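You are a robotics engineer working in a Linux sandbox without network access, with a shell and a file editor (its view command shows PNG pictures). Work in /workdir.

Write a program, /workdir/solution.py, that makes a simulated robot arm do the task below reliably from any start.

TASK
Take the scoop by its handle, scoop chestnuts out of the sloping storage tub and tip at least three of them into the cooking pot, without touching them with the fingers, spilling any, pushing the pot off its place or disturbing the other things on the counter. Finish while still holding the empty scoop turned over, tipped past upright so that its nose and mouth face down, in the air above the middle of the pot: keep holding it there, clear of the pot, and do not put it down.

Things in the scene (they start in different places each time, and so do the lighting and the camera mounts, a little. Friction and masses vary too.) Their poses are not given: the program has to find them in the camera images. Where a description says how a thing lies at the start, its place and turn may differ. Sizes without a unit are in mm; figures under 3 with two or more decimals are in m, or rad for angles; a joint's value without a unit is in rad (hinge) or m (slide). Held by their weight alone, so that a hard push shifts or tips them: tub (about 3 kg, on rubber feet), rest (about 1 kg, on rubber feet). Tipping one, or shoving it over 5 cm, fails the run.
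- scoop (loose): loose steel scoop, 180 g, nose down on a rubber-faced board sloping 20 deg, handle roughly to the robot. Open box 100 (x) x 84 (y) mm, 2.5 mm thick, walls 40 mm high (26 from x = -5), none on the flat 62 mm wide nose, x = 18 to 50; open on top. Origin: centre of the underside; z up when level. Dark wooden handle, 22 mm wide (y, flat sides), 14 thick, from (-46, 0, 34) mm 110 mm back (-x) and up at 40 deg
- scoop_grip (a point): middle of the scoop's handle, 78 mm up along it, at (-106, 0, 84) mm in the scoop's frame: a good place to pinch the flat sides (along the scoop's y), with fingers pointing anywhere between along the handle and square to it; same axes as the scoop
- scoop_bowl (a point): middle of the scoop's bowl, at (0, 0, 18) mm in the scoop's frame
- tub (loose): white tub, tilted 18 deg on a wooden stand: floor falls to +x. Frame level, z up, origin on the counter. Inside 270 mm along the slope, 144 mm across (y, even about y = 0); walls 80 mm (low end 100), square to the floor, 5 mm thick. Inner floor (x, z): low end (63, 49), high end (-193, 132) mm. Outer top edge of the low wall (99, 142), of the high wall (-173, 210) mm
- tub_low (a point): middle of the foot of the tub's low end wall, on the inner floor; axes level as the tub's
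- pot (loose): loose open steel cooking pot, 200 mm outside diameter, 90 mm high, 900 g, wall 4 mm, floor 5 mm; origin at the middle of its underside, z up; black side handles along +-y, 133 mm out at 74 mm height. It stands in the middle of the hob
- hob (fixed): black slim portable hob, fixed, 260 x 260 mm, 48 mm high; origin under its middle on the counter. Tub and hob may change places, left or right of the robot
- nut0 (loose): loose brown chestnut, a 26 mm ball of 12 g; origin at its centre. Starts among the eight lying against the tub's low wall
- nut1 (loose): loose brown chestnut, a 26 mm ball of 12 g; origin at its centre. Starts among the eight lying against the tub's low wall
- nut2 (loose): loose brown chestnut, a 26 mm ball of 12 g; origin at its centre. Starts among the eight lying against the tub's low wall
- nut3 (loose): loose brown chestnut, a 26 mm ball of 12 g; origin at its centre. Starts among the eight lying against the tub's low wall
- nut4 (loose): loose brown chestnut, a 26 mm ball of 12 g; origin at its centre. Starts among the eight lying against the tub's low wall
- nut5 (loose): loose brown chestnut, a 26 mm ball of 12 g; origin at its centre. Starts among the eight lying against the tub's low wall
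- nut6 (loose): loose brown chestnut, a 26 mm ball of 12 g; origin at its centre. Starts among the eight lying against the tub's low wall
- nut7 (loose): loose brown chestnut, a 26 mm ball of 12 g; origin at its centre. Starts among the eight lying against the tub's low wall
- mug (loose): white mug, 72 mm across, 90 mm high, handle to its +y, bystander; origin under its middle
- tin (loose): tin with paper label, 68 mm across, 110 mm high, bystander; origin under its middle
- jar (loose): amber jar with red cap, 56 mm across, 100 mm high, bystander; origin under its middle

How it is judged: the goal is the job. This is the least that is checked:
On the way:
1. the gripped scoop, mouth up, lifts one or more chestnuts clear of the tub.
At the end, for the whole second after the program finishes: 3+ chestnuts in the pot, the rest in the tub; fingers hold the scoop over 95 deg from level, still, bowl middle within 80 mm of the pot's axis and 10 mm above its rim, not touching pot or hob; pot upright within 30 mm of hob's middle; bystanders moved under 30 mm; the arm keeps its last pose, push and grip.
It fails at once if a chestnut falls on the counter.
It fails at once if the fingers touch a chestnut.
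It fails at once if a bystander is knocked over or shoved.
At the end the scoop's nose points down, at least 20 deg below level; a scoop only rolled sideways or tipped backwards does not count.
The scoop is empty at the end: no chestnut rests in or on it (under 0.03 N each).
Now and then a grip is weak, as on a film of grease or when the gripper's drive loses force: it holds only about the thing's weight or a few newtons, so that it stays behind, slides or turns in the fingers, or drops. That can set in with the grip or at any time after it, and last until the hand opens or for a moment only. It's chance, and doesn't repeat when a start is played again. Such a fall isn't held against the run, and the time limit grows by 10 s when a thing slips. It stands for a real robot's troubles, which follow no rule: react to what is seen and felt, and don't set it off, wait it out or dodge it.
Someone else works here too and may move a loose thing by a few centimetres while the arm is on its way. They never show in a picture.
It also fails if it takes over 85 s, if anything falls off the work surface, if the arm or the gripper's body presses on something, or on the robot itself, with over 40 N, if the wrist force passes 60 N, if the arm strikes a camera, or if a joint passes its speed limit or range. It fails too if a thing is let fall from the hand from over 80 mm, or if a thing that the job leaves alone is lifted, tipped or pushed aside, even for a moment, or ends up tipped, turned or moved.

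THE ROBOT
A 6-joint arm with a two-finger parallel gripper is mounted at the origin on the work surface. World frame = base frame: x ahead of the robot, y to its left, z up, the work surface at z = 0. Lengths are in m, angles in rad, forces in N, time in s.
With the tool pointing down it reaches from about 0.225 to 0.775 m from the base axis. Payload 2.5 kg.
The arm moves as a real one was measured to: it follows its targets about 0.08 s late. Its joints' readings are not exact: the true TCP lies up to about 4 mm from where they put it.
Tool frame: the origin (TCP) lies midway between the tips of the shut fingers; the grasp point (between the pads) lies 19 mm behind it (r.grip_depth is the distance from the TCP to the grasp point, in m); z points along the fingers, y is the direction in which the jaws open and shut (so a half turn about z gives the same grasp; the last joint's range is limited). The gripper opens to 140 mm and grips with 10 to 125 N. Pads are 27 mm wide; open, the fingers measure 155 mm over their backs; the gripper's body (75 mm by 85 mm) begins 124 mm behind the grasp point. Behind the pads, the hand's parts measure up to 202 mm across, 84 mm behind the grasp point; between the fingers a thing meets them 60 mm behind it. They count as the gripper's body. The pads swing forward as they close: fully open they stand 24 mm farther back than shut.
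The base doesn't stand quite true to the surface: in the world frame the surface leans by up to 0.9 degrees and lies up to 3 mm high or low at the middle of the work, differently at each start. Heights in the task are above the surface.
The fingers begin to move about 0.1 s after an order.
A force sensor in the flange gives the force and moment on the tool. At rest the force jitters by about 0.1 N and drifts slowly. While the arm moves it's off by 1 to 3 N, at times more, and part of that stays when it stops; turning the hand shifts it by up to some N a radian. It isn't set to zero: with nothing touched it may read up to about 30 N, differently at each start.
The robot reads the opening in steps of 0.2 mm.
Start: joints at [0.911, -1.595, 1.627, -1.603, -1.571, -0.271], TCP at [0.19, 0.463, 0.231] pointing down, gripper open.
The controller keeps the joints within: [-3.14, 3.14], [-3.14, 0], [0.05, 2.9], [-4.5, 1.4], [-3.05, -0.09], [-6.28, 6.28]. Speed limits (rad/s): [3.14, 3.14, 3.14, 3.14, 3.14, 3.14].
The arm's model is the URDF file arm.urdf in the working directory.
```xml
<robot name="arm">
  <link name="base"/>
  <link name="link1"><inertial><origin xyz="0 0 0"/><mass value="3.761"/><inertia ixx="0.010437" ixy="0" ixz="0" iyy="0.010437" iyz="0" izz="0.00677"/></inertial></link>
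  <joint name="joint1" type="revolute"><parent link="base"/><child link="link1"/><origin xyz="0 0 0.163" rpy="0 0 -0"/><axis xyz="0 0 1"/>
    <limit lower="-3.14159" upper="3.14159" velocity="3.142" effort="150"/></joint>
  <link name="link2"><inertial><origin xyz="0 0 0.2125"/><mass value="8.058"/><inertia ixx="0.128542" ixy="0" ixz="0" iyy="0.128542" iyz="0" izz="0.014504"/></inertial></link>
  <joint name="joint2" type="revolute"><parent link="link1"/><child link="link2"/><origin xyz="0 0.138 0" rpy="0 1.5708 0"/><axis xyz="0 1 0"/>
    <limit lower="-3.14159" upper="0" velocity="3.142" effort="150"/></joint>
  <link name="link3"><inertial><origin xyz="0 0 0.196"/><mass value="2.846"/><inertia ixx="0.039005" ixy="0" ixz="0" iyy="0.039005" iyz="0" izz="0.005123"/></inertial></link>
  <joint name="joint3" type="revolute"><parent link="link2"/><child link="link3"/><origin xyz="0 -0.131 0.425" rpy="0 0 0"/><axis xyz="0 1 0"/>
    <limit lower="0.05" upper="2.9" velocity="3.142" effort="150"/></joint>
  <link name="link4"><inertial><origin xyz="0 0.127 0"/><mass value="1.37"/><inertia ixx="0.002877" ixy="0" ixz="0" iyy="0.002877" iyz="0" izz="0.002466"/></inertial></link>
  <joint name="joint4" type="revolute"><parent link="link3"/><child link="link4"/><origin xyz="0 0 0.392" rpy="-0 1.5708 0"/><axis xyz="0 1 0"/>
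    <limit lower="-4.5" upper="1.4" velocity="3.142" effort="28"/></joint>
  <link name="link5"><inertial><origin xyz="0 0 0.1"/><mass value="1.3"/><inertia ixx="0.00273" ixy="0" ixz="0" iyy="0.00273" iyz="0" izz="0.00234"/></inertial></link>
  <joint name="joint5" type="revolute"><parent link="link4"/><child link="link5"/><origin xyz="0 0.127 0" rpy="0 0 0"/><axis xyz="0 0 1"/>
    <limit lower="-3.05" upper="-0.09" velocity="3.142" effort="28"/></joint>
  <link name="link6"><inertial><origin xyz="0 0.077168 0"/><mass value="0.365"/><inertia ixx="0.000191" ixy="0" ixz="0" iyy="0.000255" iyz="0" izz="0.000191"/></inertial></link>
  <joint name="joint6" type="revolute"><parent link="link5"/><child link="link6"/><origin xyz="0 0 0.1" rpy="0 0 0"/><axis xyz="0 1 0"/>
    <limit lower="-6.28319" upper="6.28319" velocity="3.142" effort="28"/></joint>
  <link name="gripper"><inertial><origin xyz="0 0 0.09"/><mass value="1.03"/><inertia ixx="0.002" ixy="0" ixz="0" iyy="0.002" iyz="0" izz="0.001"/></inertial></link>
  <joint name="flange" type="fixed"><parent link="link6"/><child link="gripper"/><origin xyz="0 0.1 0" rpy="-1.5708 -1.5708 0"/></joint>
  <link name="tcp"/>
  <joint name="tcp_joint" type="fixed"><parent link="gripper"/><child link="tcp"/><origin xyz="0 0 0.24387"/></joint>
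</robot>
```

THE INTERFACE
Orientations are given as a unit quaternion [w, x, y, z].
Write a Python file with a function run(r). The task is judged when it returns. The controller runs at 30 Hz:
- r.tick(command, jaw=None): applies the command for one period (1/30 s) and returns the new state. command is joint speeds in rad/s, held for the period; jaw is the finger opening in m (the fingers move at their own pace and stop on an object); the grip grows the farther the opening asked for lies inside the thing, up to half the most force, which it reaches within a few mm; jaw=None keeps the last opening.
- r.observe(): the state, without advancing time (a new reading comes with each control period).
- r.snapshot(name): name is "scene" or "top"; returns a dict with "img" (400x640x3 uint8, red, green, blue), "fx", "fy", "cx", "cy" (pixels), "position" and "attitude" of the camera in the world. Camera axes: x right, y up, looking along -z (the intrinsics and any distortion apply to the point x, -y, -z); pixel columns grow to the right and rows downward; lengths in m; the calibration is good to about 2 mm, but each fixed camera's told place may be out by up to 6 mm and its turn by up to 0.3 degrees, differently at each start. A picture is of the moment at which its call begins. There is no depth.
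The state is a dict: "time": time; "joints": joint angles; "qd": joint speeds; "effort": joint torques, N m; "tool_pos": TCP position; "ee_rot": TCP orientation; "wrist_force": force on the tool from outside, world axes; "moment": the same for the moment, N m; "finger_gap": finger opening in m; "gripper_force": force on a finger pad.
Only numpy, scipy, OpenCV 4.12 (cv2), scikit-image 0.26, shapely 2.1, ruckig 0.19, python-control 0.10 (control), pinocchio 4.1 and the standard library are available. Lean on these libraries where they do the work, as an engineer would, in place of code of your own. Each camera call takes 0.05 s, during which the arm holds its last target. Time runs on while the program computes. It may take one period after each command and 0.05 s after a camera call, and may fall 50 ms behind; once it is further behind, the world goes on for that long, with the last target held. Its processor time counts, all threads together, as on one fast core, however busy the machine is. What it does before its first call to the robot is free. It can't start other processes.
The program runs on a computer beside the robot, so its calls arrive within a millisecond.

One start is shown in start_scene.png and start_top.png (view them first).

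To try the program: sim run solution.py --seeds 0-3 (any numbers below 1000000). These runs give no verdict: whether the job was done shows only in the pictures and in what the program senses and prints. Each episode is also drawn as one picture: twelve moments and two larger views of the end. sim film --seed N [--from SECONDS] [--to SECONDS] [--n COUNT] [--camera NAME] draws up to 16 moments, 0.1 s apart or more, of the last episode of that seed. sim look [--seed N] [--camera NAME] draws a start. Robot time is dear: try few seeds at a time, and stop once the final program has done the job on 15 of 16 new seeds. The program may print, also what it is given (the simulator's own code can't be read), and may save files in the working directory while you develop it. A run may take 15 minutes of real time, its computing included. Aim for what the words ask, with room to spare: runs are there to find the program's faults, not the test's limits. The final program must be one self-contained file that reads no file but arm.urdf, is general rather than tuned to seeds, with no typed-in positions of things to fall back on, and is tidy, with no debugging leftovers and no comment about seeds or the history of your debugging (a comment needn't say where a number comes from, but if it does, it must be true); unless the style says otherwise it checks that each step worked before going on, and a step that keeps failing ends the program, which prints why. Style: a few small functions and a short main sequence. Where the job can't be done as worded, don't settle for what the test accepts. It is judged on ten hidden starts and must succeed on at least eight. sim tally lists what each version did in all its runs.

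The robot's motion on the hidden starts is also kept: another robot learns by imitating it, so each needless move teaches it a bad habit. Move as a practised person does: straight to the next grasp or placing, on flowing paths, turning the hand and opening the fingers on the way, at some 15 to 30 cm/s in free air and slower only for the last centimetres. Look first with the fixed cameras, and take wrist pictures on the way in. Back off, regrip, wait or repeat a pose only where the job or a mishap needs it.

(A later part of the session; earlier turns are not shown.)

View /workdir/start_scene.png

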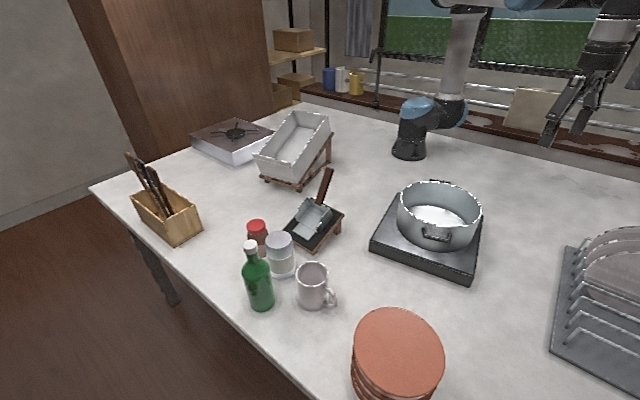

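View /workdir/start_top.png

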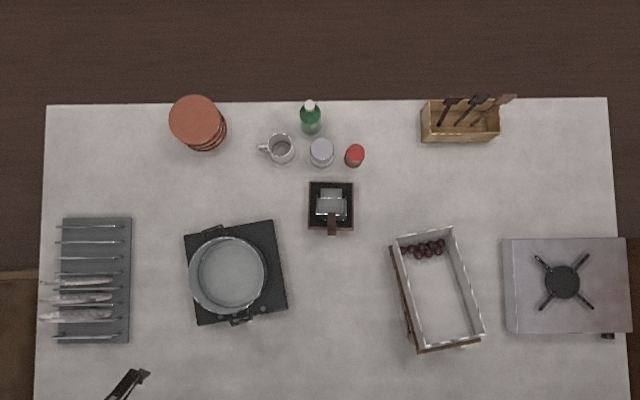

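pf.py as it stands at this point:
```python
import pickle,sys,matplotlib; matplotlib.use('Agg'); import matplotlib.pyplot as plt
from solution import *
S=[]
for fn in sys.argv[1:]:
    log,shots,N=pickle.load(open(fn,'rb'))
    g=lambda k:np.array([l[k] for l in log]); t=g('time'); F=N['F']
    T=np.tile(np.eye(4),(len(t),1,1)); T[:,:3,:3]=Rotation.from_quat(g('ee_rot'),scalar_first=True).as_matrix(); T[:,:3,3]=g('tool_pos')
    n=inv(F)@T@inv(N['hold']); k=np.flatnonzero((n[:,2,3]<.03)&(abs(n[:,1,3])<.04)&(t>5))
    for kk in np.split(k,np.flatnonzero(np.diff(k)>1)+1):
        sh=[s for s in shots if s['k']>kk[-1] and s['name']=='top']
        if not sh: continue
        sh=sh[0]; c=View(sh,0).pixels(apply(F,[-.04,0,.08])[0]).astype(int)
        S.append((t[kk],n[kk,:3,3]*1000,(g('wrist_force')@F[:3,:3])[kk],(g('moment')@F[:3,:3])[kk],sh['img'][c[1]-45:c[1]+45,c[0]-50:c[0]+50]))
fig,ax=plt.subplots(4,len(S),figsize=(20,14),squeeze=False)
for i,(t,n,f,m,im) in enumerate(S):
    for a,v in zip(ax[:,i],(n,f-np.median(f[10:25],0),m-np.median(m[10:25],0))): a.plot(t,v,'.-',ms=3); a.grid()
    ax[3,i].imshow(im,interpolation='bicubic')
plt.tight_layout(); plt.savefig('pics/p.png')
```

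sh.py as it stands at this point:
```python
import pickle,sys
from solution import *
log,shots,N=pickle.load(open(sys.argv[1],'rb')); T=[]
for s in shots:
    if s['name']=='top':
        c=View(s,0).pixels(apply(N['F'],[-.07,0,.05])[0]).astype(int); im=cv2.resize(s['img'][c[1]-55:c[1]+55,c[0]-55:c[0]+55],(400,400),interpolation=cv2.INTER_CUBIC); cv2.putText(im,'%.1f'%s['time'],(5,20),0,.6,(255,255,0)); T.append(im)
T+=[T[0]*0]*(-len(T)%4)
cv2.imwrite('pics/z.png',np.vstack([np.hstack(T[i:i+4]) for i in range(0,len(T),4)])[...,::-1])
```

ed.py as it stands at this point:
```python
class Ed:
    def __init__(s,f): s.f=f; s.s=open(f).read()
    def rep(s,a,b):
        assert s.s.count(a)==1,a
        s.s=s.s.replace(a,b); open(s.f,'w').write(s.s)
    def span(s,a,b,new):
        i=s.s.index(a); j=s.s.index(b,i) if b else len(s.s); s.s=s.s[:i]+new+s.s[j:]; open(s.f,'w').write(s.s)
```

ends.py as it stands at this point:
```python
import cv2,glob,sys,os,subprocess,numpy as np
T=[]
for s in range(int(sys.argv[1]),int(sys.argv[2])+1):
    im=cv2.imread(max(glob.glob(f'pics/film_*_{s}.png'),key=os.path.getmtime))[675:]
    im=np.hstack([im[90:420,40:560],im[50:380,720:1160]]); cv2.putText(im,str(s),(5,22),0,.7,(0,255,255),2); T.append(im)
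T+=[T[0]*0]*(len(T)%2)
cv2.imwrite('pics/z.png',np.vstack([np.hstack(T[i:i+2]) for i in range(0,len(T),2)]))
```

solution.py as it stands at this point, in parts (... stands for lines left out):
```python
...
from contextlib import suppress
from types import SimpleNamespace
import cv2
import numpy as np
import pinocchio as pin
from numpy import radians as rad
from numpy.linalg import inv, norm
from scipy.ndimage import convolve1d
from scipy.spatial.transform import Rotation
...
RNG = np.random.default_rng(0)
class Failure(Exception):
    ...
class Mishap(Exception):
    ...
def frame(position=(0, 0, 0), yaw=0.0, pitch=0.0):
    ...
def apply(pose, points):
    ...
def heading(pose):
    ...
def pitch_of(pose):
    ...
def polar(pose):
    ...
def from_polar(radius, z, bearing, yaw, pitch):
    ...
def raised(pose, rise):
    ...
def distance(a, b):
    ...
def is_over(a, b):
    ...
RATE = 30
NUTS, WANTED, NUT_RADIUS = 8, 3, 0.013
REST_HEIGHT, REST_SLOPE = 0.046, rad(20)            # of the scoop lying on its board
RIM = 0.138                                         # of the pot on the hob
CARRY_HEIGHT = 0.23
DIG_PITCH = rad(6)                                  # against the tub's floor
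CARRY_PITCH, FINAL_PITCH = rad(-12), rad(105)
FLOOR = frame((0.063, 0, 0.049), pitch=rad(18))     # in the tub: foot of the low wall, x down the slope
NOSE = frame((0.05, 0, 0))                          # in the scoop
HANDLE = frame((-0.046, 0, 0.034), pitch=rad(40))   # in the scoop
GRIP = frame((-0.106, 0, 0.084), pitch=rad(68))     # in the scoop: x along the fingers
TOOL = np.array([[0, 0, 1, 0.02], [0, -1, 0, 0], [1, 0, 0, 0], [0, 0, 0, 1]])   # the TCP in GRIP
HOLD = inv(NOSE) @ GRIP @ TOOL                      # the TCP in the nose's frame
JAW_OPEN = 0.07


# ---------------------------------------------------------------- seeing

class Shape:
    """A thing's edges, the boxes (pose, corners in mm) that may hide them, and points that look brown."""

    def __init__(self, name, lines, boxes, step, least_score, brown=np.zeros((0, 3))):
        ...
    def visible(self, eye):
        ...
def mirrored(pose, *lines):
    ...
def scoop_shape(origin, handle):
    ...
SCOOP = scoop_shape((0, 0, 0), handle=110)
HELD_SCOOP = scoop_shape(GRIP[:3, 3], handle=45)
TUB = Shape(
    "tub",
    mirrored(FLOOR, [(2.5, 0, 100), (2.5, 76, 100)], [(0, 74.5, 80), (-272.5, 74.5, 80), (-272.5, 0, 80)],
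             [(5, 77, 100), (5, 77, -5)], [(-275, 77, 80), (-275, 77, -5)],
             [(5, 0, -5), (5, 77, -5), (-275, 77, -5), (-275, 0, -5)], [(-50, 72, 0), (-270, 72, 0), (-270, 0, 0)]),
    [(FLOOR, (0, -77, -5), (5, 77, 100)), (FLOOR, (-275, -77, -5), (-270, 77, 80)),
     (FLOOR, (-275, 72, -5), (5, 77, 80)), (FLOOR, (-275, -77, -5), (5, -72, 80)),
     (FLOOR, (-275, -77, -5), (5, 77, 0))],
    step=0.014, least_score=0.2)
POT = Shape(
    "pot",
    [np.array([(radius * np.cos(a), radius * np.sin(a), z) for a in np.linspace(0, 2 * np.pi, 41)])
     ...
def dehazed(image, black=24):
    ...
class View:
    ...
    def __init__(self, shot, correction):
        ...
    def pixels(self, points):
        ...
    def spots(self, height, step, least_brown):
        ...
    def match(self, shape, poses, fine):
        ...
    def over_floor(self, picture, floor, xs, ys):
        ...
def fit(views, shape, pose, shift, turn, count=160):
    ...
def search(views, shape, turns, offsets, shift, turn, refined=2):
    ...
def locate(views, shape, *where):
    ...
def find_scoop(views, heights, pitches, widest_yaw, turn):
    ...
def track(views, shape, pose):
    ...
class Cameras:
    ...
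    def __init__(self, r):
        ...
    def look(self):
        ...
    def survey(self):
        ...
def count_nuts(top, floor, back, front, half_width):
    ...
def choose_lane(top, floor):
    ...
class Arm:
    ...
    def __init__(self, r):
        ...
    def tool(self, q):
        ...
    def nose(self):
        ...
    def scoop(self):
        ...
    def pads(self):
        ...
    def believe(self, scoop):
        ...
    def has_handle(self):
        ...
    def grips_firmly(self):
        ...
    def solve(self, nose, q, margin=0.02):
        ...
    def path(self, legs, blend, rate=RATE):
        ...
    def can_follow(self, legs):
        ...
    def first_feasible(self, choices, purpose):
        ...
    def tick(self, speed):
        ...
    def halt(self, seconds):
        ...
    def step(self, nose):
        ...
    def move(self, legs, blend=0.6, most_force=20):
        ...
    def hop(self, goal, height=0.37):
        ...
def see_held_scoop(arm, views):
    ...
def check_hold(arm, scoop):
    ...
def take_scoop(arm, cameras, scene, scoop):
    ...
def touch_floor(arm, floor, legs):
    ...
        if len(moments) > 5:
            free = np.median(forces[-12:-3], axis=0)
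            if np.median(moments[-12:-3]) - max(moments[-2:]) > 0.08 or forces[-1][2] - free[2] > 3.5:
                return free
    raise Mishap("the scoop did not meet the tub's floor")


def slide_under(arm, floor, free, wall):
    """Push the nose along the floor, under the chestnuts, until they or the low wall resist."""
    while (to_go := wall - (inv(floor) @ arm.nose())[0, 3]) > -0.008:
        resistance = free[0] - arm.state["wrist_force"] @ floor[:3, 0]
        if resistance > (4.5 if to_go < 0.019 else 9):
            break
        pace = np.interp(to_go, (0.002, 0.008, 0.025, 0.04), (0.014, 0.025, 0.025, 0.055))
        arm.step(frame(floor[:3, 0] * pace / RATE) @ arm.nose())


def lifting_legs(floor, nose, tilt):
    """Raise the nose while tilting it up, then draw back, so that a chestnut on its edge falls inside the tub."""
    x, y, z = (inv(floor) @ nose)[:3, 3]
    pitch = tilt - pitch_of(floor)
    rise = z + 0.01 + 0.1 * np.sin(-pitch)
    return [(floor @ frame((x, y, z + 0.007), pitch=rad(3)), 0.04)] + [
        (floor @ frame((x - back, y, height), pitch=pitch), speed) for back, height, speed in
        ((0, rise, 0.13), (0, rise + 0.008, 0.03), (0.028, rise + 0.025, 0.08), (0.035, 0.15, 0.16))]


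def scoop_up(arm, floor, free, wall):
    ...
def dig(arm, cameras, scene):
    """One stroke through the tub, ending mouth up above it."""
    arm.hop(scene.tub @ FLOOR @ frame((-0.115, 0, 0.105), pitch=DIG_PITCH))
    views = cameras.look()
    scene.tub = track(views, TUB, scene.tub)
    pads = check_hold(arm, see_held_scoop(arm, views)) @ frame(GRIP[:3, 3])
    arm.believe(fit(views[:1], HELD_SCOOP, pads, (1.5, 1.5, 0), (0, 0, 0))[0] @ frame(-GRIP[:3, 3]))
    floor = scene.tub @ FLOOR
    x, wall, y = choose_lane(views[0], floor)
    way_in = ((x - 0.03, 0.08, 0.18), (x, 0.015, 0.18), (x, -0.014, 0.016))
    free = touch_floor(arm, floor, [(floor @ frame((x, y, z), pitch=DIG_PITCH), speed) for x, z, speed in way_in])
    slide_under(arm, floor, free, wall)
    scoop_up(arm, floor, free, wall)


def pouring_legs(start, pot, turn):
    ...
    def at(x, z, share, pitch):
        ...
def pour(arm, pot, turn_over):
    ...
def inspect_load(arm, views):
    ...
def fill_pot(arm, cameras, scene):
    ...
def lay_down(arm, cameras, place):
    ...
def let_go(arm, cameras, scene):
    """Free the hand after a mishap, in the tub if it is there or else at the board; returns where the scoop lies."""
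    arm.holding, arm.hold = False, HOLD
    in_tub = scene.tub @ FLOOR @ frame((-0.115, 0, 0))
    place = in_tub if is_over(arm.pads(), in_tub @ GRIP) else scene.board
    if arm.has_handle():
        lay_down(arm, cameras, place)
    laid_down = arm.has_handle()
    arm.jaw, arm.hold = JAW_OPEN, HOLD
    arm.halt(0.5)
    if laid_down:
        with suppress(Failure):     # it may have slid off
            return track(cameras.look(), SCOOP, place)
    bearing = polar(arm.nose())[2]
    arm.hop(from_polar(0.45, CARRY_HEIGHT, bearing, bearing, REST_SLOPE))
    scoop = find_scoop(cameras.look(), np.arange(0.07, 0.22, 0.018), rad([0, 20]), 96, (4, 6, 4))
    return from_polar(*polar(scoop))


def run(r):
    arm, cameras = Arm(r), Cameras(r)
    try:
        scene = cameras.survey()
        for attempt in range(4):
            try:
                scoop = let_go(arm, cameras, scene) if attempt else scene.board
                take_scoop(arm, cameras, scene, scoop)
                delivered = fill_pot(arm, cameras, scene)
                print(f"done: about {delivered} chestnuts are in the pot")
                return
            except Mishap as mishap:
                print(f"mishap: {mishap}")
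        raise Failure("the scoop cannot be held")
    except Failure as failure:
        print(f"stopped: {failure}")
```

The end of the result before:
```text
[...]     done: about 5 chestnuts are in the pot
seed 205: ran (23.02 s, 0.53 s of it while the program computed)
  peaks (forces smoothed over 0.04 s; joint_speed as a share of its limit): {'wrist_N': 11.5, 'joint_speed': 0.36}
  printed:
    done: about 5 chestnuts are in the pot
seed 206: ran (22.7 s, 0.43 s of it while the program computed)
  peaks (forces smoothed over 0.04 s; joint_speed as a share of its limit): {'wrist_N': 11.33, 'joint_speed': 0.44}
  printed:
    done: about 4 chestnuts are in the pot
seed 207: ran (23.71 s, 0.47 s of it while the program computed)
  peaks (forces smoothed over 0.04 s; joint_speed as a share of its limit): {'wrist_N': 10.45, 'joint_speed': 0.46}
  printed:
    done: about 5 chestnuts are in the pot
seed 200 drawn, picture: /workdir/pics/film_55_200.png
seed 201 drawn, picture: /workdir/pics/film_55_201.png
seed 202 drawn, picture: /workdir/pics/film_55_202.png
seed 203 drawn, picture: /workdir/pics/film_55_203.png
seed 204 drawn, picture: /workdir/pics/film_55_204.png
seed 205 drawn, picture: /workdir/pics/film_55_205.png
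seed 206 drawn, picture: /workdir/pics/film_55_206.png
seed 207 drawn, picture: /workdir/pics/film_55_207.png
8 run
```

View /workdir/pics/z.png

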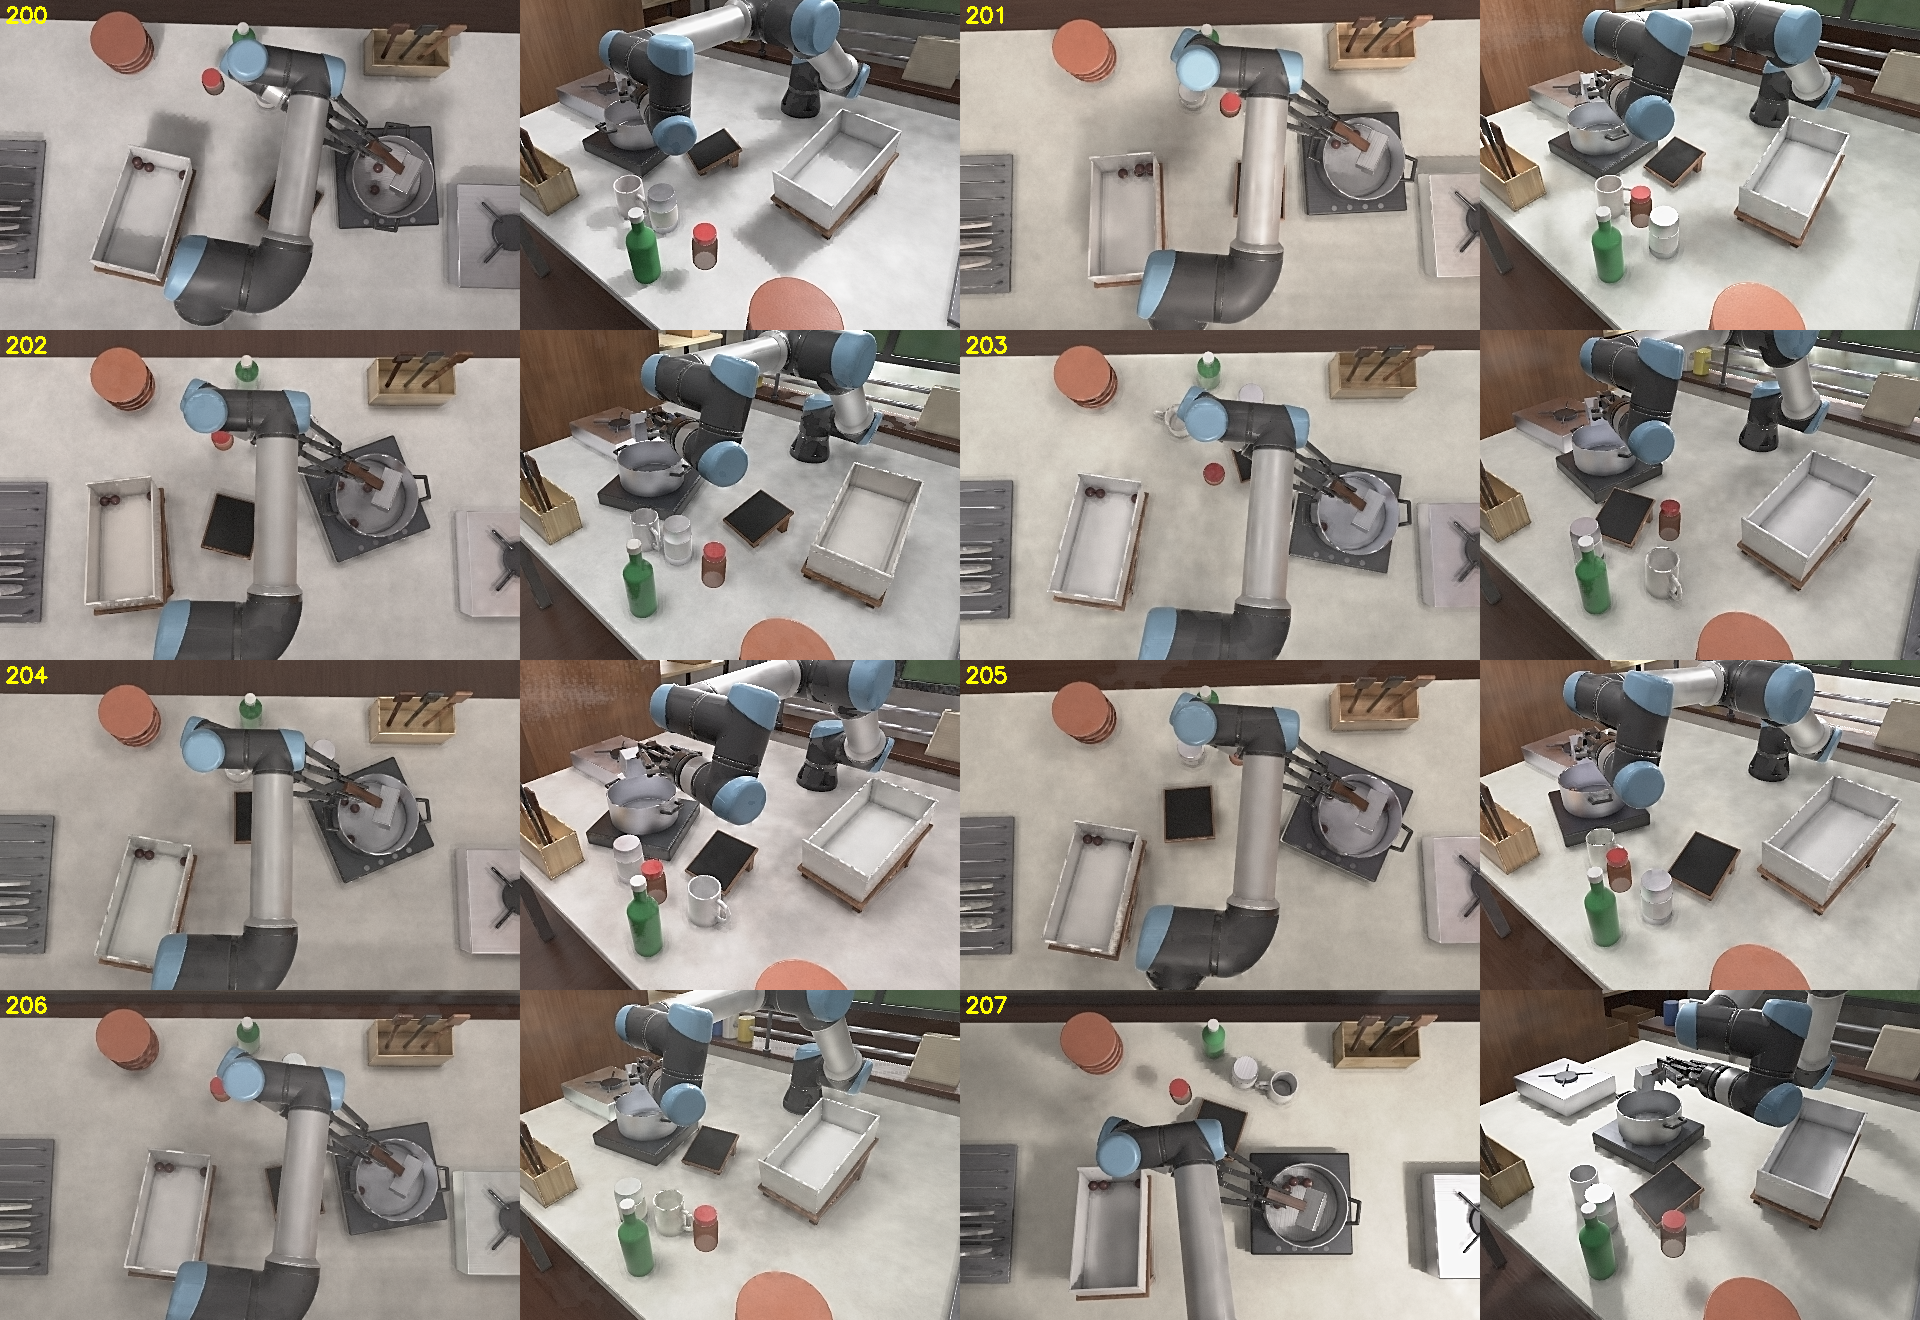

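```bash
cd /workdir; a=$(sim film --seed 200 --from 3 --to 9.6 --n 12 | awk '{print $2}'); b=$(sim film --seed 201 --from 0.5 --to 37.7 --n 16 --camera top| awk '{print $2}'); cp $a pics/a.png; cp $b pics/b.png; cat solution.py wrap.py > dev.py; rm data/r_*; sim run dev.py --seeds 201; python pf.py data/r_*; python sh.py data/r_*
```

View /workdir/pics/a.png

View /workdir/pics/z.png

View /workdir/pics/p.png

```text
seed 201: ran (52.12 s, 2.72 s of it while the program computed)
  peaks (forces smoothed over 0.04 s; joint_speed as a share of its limit): {'wrist_N': 13.18, 'joint_speed': 0.34}
  printed:
    0.0 locate tub [521.3 259.6   7.6] y3.3 p-0.0 0.57
    0.0 locate pot [ 590.1 -314.7   -0. ] y-0.0 p-0.0 0.42
    4.1 locate scoop [519.9 -76.8  46. ] y-5.3 p20.0 0.60
    6.2 see_held_scoop [ 13.5   2.6 -36.6] y-0.0 p2.5 0.50 0.67
    mishap: the scoop has slipped in the fingers
    6.2 see_held_scoop [ 13.4   2.5 -36.6] y-0.0 p2.5 0.49 0.67
    7.4 locate scoop [520.6 -75.   46. ] y-4.4 p20.0 0.65
    9.4 see_held_scoop [ 15.3   3.4 -36.2] y-0.0 p-1.2 0.49 0.69
    mishap: the scoop has slipped in the fingers
    9.4 see_held_scoop [ 15.2   3.3 -36.2] y-0.0 p-1.1 0.49 0.69
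    16.4 locate scoop [526.2 -77.7  42.9] y-9.4 p20.5 0.59
    18.5 see_held_scoop [1.8 2.9 1.1] y-0.0 p-0.1 0.67 0.67
    18.5 locate tub [521.3 259.6   7.6] y3.4 p-0.0 0.58
    18.5 count_nuts 0 0.00
    21.4 locate tub [521.1 259.8   7.6] y3.3 p-0.0 0.46
    21.4 see_held_scoop [ 4.6 -0.5  0.3] y-0.0 p-1.2 0.57 0.57
    21.4 choose_lane [-70.  -6. -17.]
    23.9 touch_floor [-70.  -17.   -8.8] y-0.0 p6.0
    25.2 slide_under [-18.9 -17.   -8.9] y-0.0 p6.0
    28.2 see_held_scoop [ 4.6  1.2 -4.5] y0.0 p-0.9 0.49 0.49
    28.2 count_nuts 1 1.24
    28.2 locate pot [ 590.1 -314.7   -0. ] y-0.0 p-0.0 0.42
    36.6 locate tub [521.3 259.7   7.6] y3.4 p-0.0 0.46
    36.6 see_held_scoop [ 2.5  0.6 -3.3] y0.0 p0.5 0.59 0.59
    36.6 choose_lane [-68.  -1.  22.]
    39.1 touch_floor [-68.   22.   -9.3] y-0.0 p6.0
    41.2 slide_under [-0.1 22.  -9.3] y-0.0 p6.0
    44.2 see_held_scoop [ 4.9  1.5 -4.3] y0.0 p-2.8 0.46 0.49
    44.2 count_nuts 2 2.07
    44.2 locate pot [ 590.2 -314.8   -0. ] y-0.0 p-0.0 0.41
    50.6 see_held_scoop [-14.1   1.4  -8.2] y0.0 p3.5 0.40 0.40
    50.6 count_nuts 4 4.42
    done: about 3 chestnuts are in the pot
    data/r_0.53508.pkl q [-0.11 -0.59  0.53 -0.26 -2.74 -0.3 ]
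seed 201 drawn, picture: /workdir/pics/film_56_201.png
1 run
```

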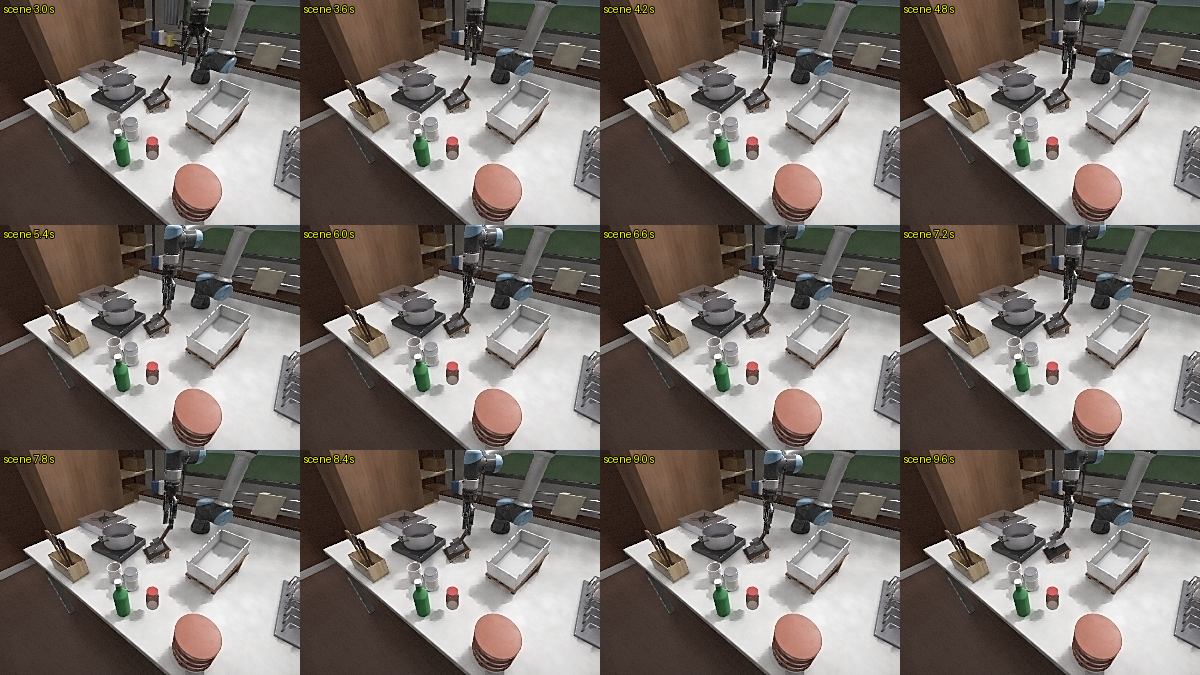

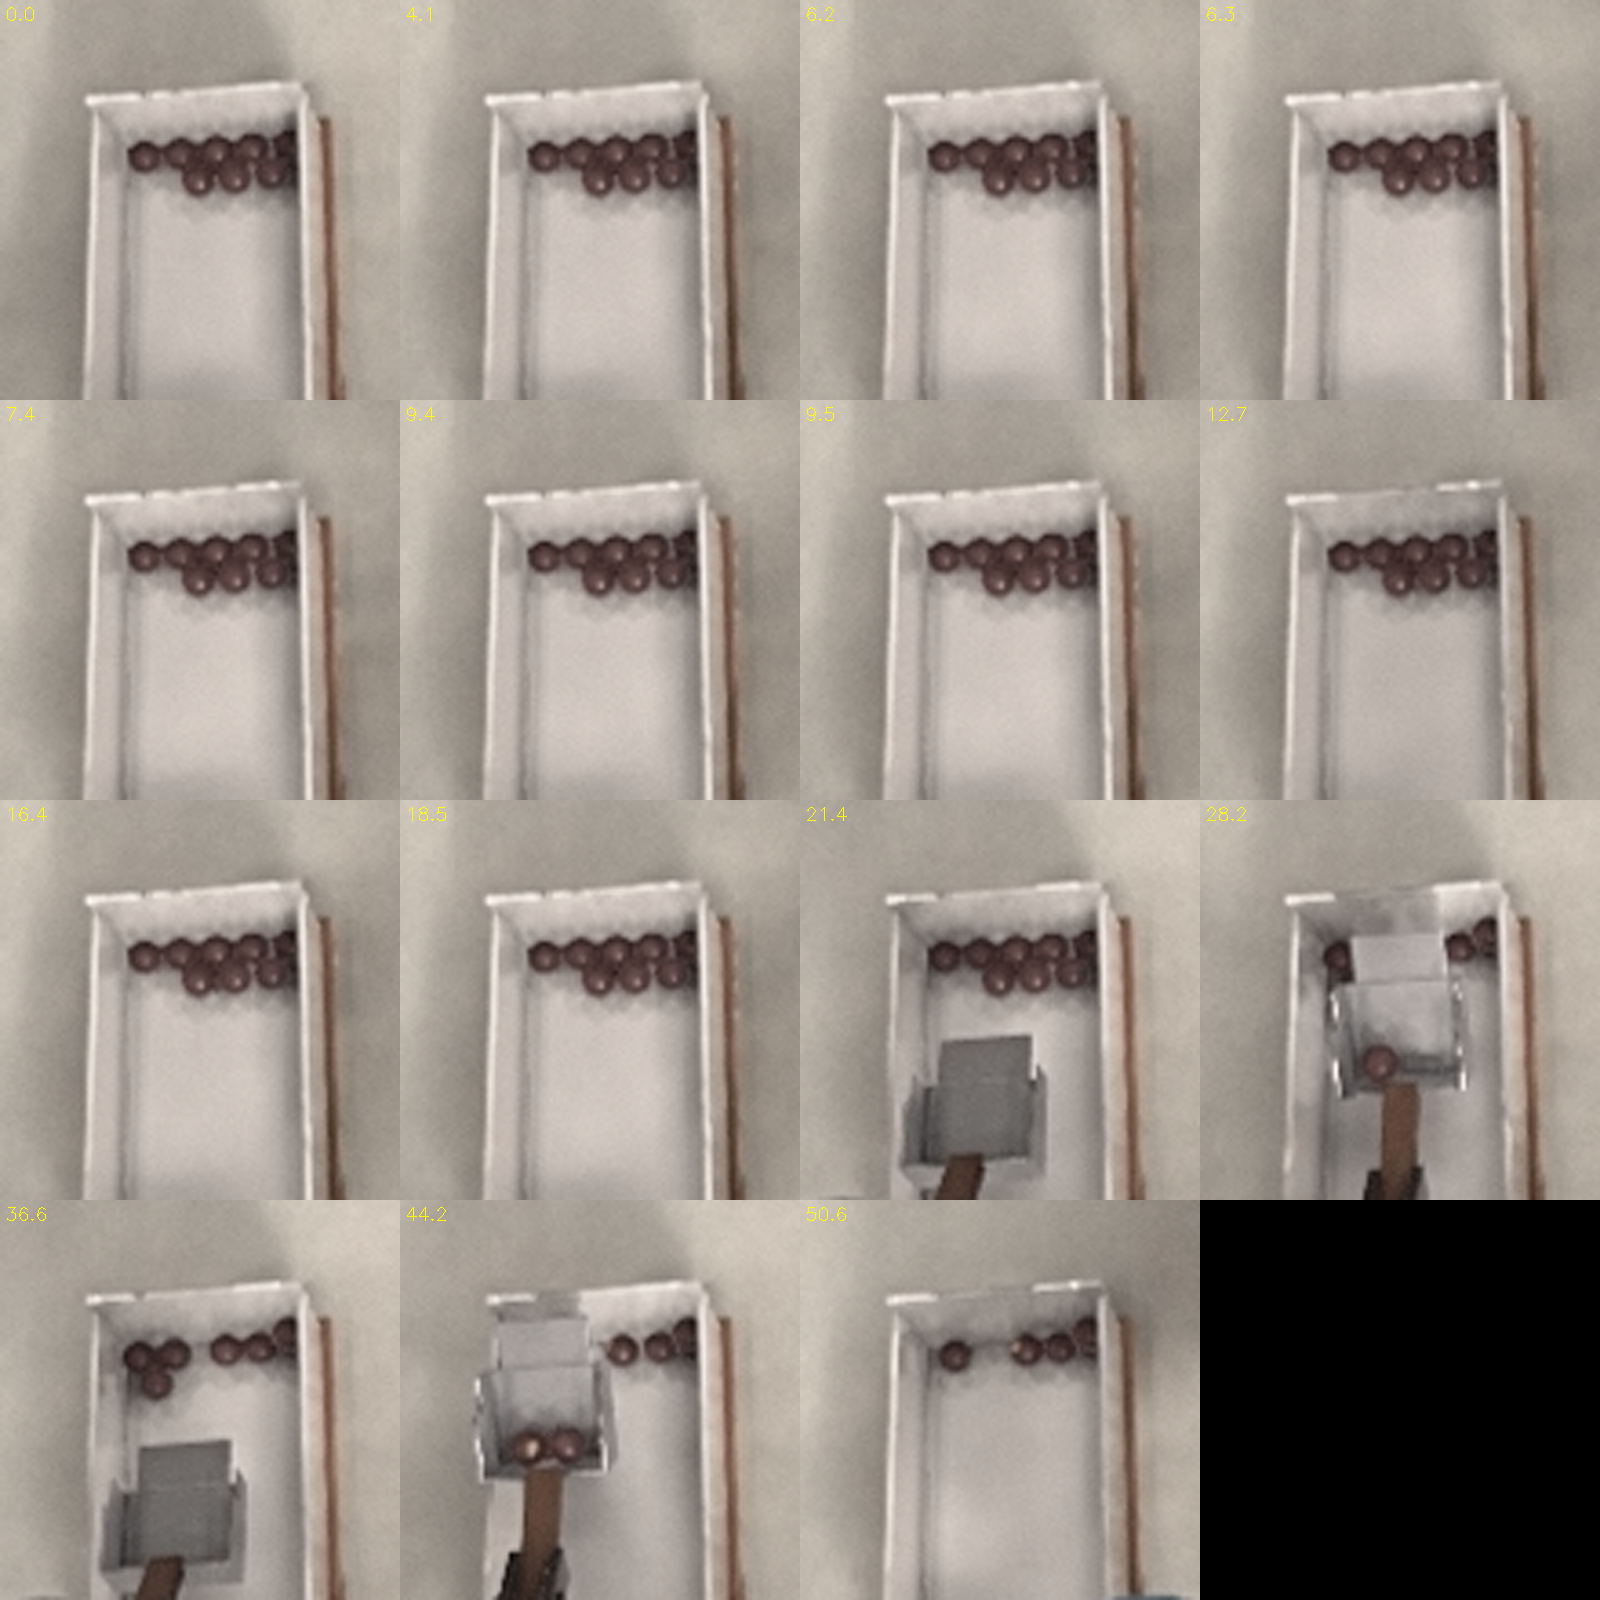

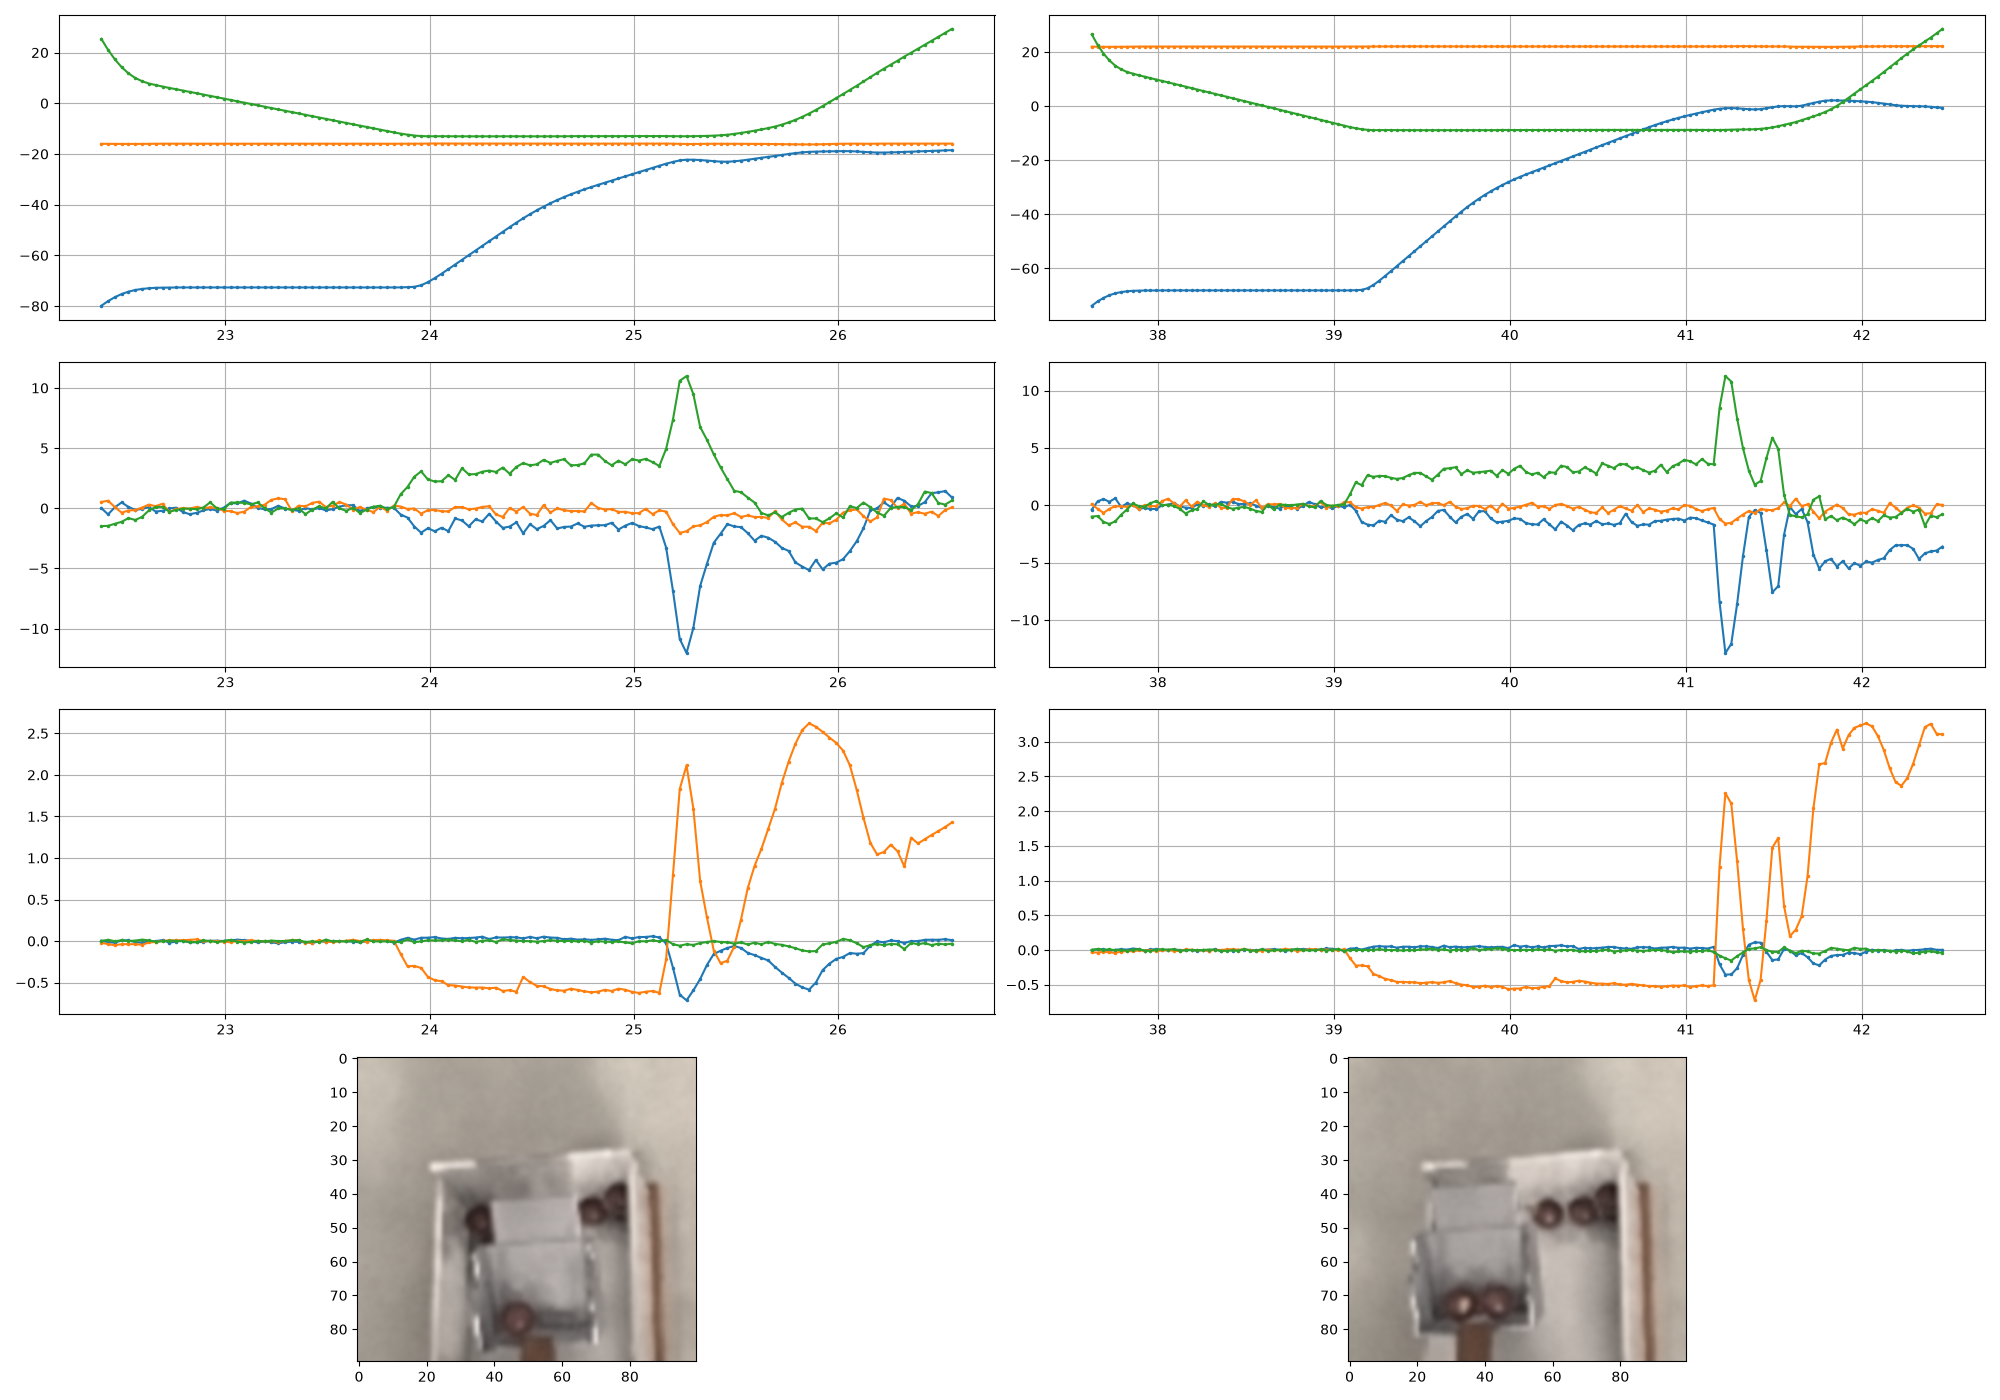

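```bash
cd /workdir; python - <<'E'
from ed import Ed
e=Ed('solution.py')
e.span("def slide_under","def lifting_legs",'''def slide_under(arm, floor, free, wall, lane):
    """Push the nose along the lane, under the chestnuts, until they or the low wall resist."""
    nose = inv(floor) @ arm.nose()
    while (to_go := wall - nose[0, 3]) > -0.008:
        resistance = free[0] - arm.state["wrist_force"] @ floor[:3, 0]
        if resistance > (4.5 if to_go < 0.019 else 9):
            break
        nose[0, 3] += np.interp(to_go, (0.002, 0.008, 0.025, 0.04), (0.014, 0.025, 0.025, 0.055)) / RATE
        nose[1, 3] += 0.25 * (lane - nose[1, 3])
        arm.step(floor @ nose)


''')
e.rep("    slide_under(arm, floor, free, wall)\n",'''    # The floor's felt height tells how far along the camera's line of sight the chestnuts really lie.
    sight = apply(inv(floor), views[0].eye)[0]
    wall, y = (wall, y) + sight[:2] / sight[2] * ((inv(floor) @ arm.nose())[2, 3] + TOUCH_OVERRUN)
    slide_under(arm, floor, free, wall, y)
''')
e.rep("JAW_OPEN = 0.07\n","JAW_OPEN = 0.07\nTOUCH_OVERRUN = 0.0015                              # how far the target passes the floor before it is felt\n")
e.rep('''    if arm.has_handle():
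        lay_down(arm, cameras, place)
    laid_down = arm.has_handle()
''','''    in_place = distance(see_held_scoop(arm, cameras.look()), place) < 0.02
    if arm.has_handle() and not in_place:
        lay_down(arm, cameras, place)
        in_place = arm.has_handle()
''')
e.rep("    if laid_down:","    if in_place:"); e.rep("for attempt in range(4)","for attempt in range(5)")
E
sim run solution.py --seeds 300-307 | grep -v drawn; python ends.py 300 307
```

View /workdir/pics/z.png

```text
seed 300: ran (24.22 s, 0.48 s of it while the program computed)
  peaks (forces smoothed over 0.04 s; joint_speed as a share of its limit): {'wrist_N': 11.91, 'joint_speed': 0.29}
  printed:
    done: about 3 chestnuts are in the pot
seed 301: ran (40.95 s, 0.65 s of it while the program computed)
  peaks (forces smoothed over 0.04 s; joint_speed as a share of its limit): {'wrist_N': 31.42, 'joint_speed': 0.49}
  printed:
    mishap: the scoop has slipped in the fingers
    done: about 3 chestnuts are in the pot
seed 302: ran (22.58 s, 0.52 s of it while the program computed)
  peaks (forces smoothed over 0.04 s; joint_speed as a share of its limit): {'wrist_N': 10.01, 'joint_speed': 0.31}
  printed:
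    done: about 5 chestnuts are in the pot
seed 303: ran (23.63 s, 0.47 s of it while the program computed)
  peaks (forces smoothed over 0.04 s; joint_speed as a share of its limit): {'wrist_N': 9.75, 'joint_speed': 0.31}
  printed:
    done: about 4 chestnuts are in the pot
seed 304: ran (46.94 s, 0.54 s of it while the program computed)
  peaks (forces smoothed over 0.04 s; joint_speed as a share of its limit): {'wrist_N': 18.88, 'joint_speed': 0.47}
  printed:
    done: about 4 chestnuts are in the pot
seed 305: ran (22.99 s, 0.42 s of it while the program computed)
  peaks (forces smoothed over 0.04 s; joint_speed as a share of its limit): {'wrist_N': 7.21, 'joint_speed': 0.33}
  printed:
    done: about 4 chestnuts are in the pot
seed 306: ran (51.9 s, 0.73 s of it while the program computed)
  peaks (forces smoothed over 0.04 s; joint_speed as a share of its limit): {'wrist_N': 11.99, 'joint_speed': 0.52}
  printed:
    done: about 3 chestnuts are in the pot
seed 307: ran (24.29 s, 0.46 s of it while the program computed)
  peaks (forces smoothed over 0.04 s; joint_speed as a share of its limit): {'wrist_N': 6.58, 'joint_speed': 0.34}
  printed:
    done: about 4 chestnuts are in the pot
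8 run
```

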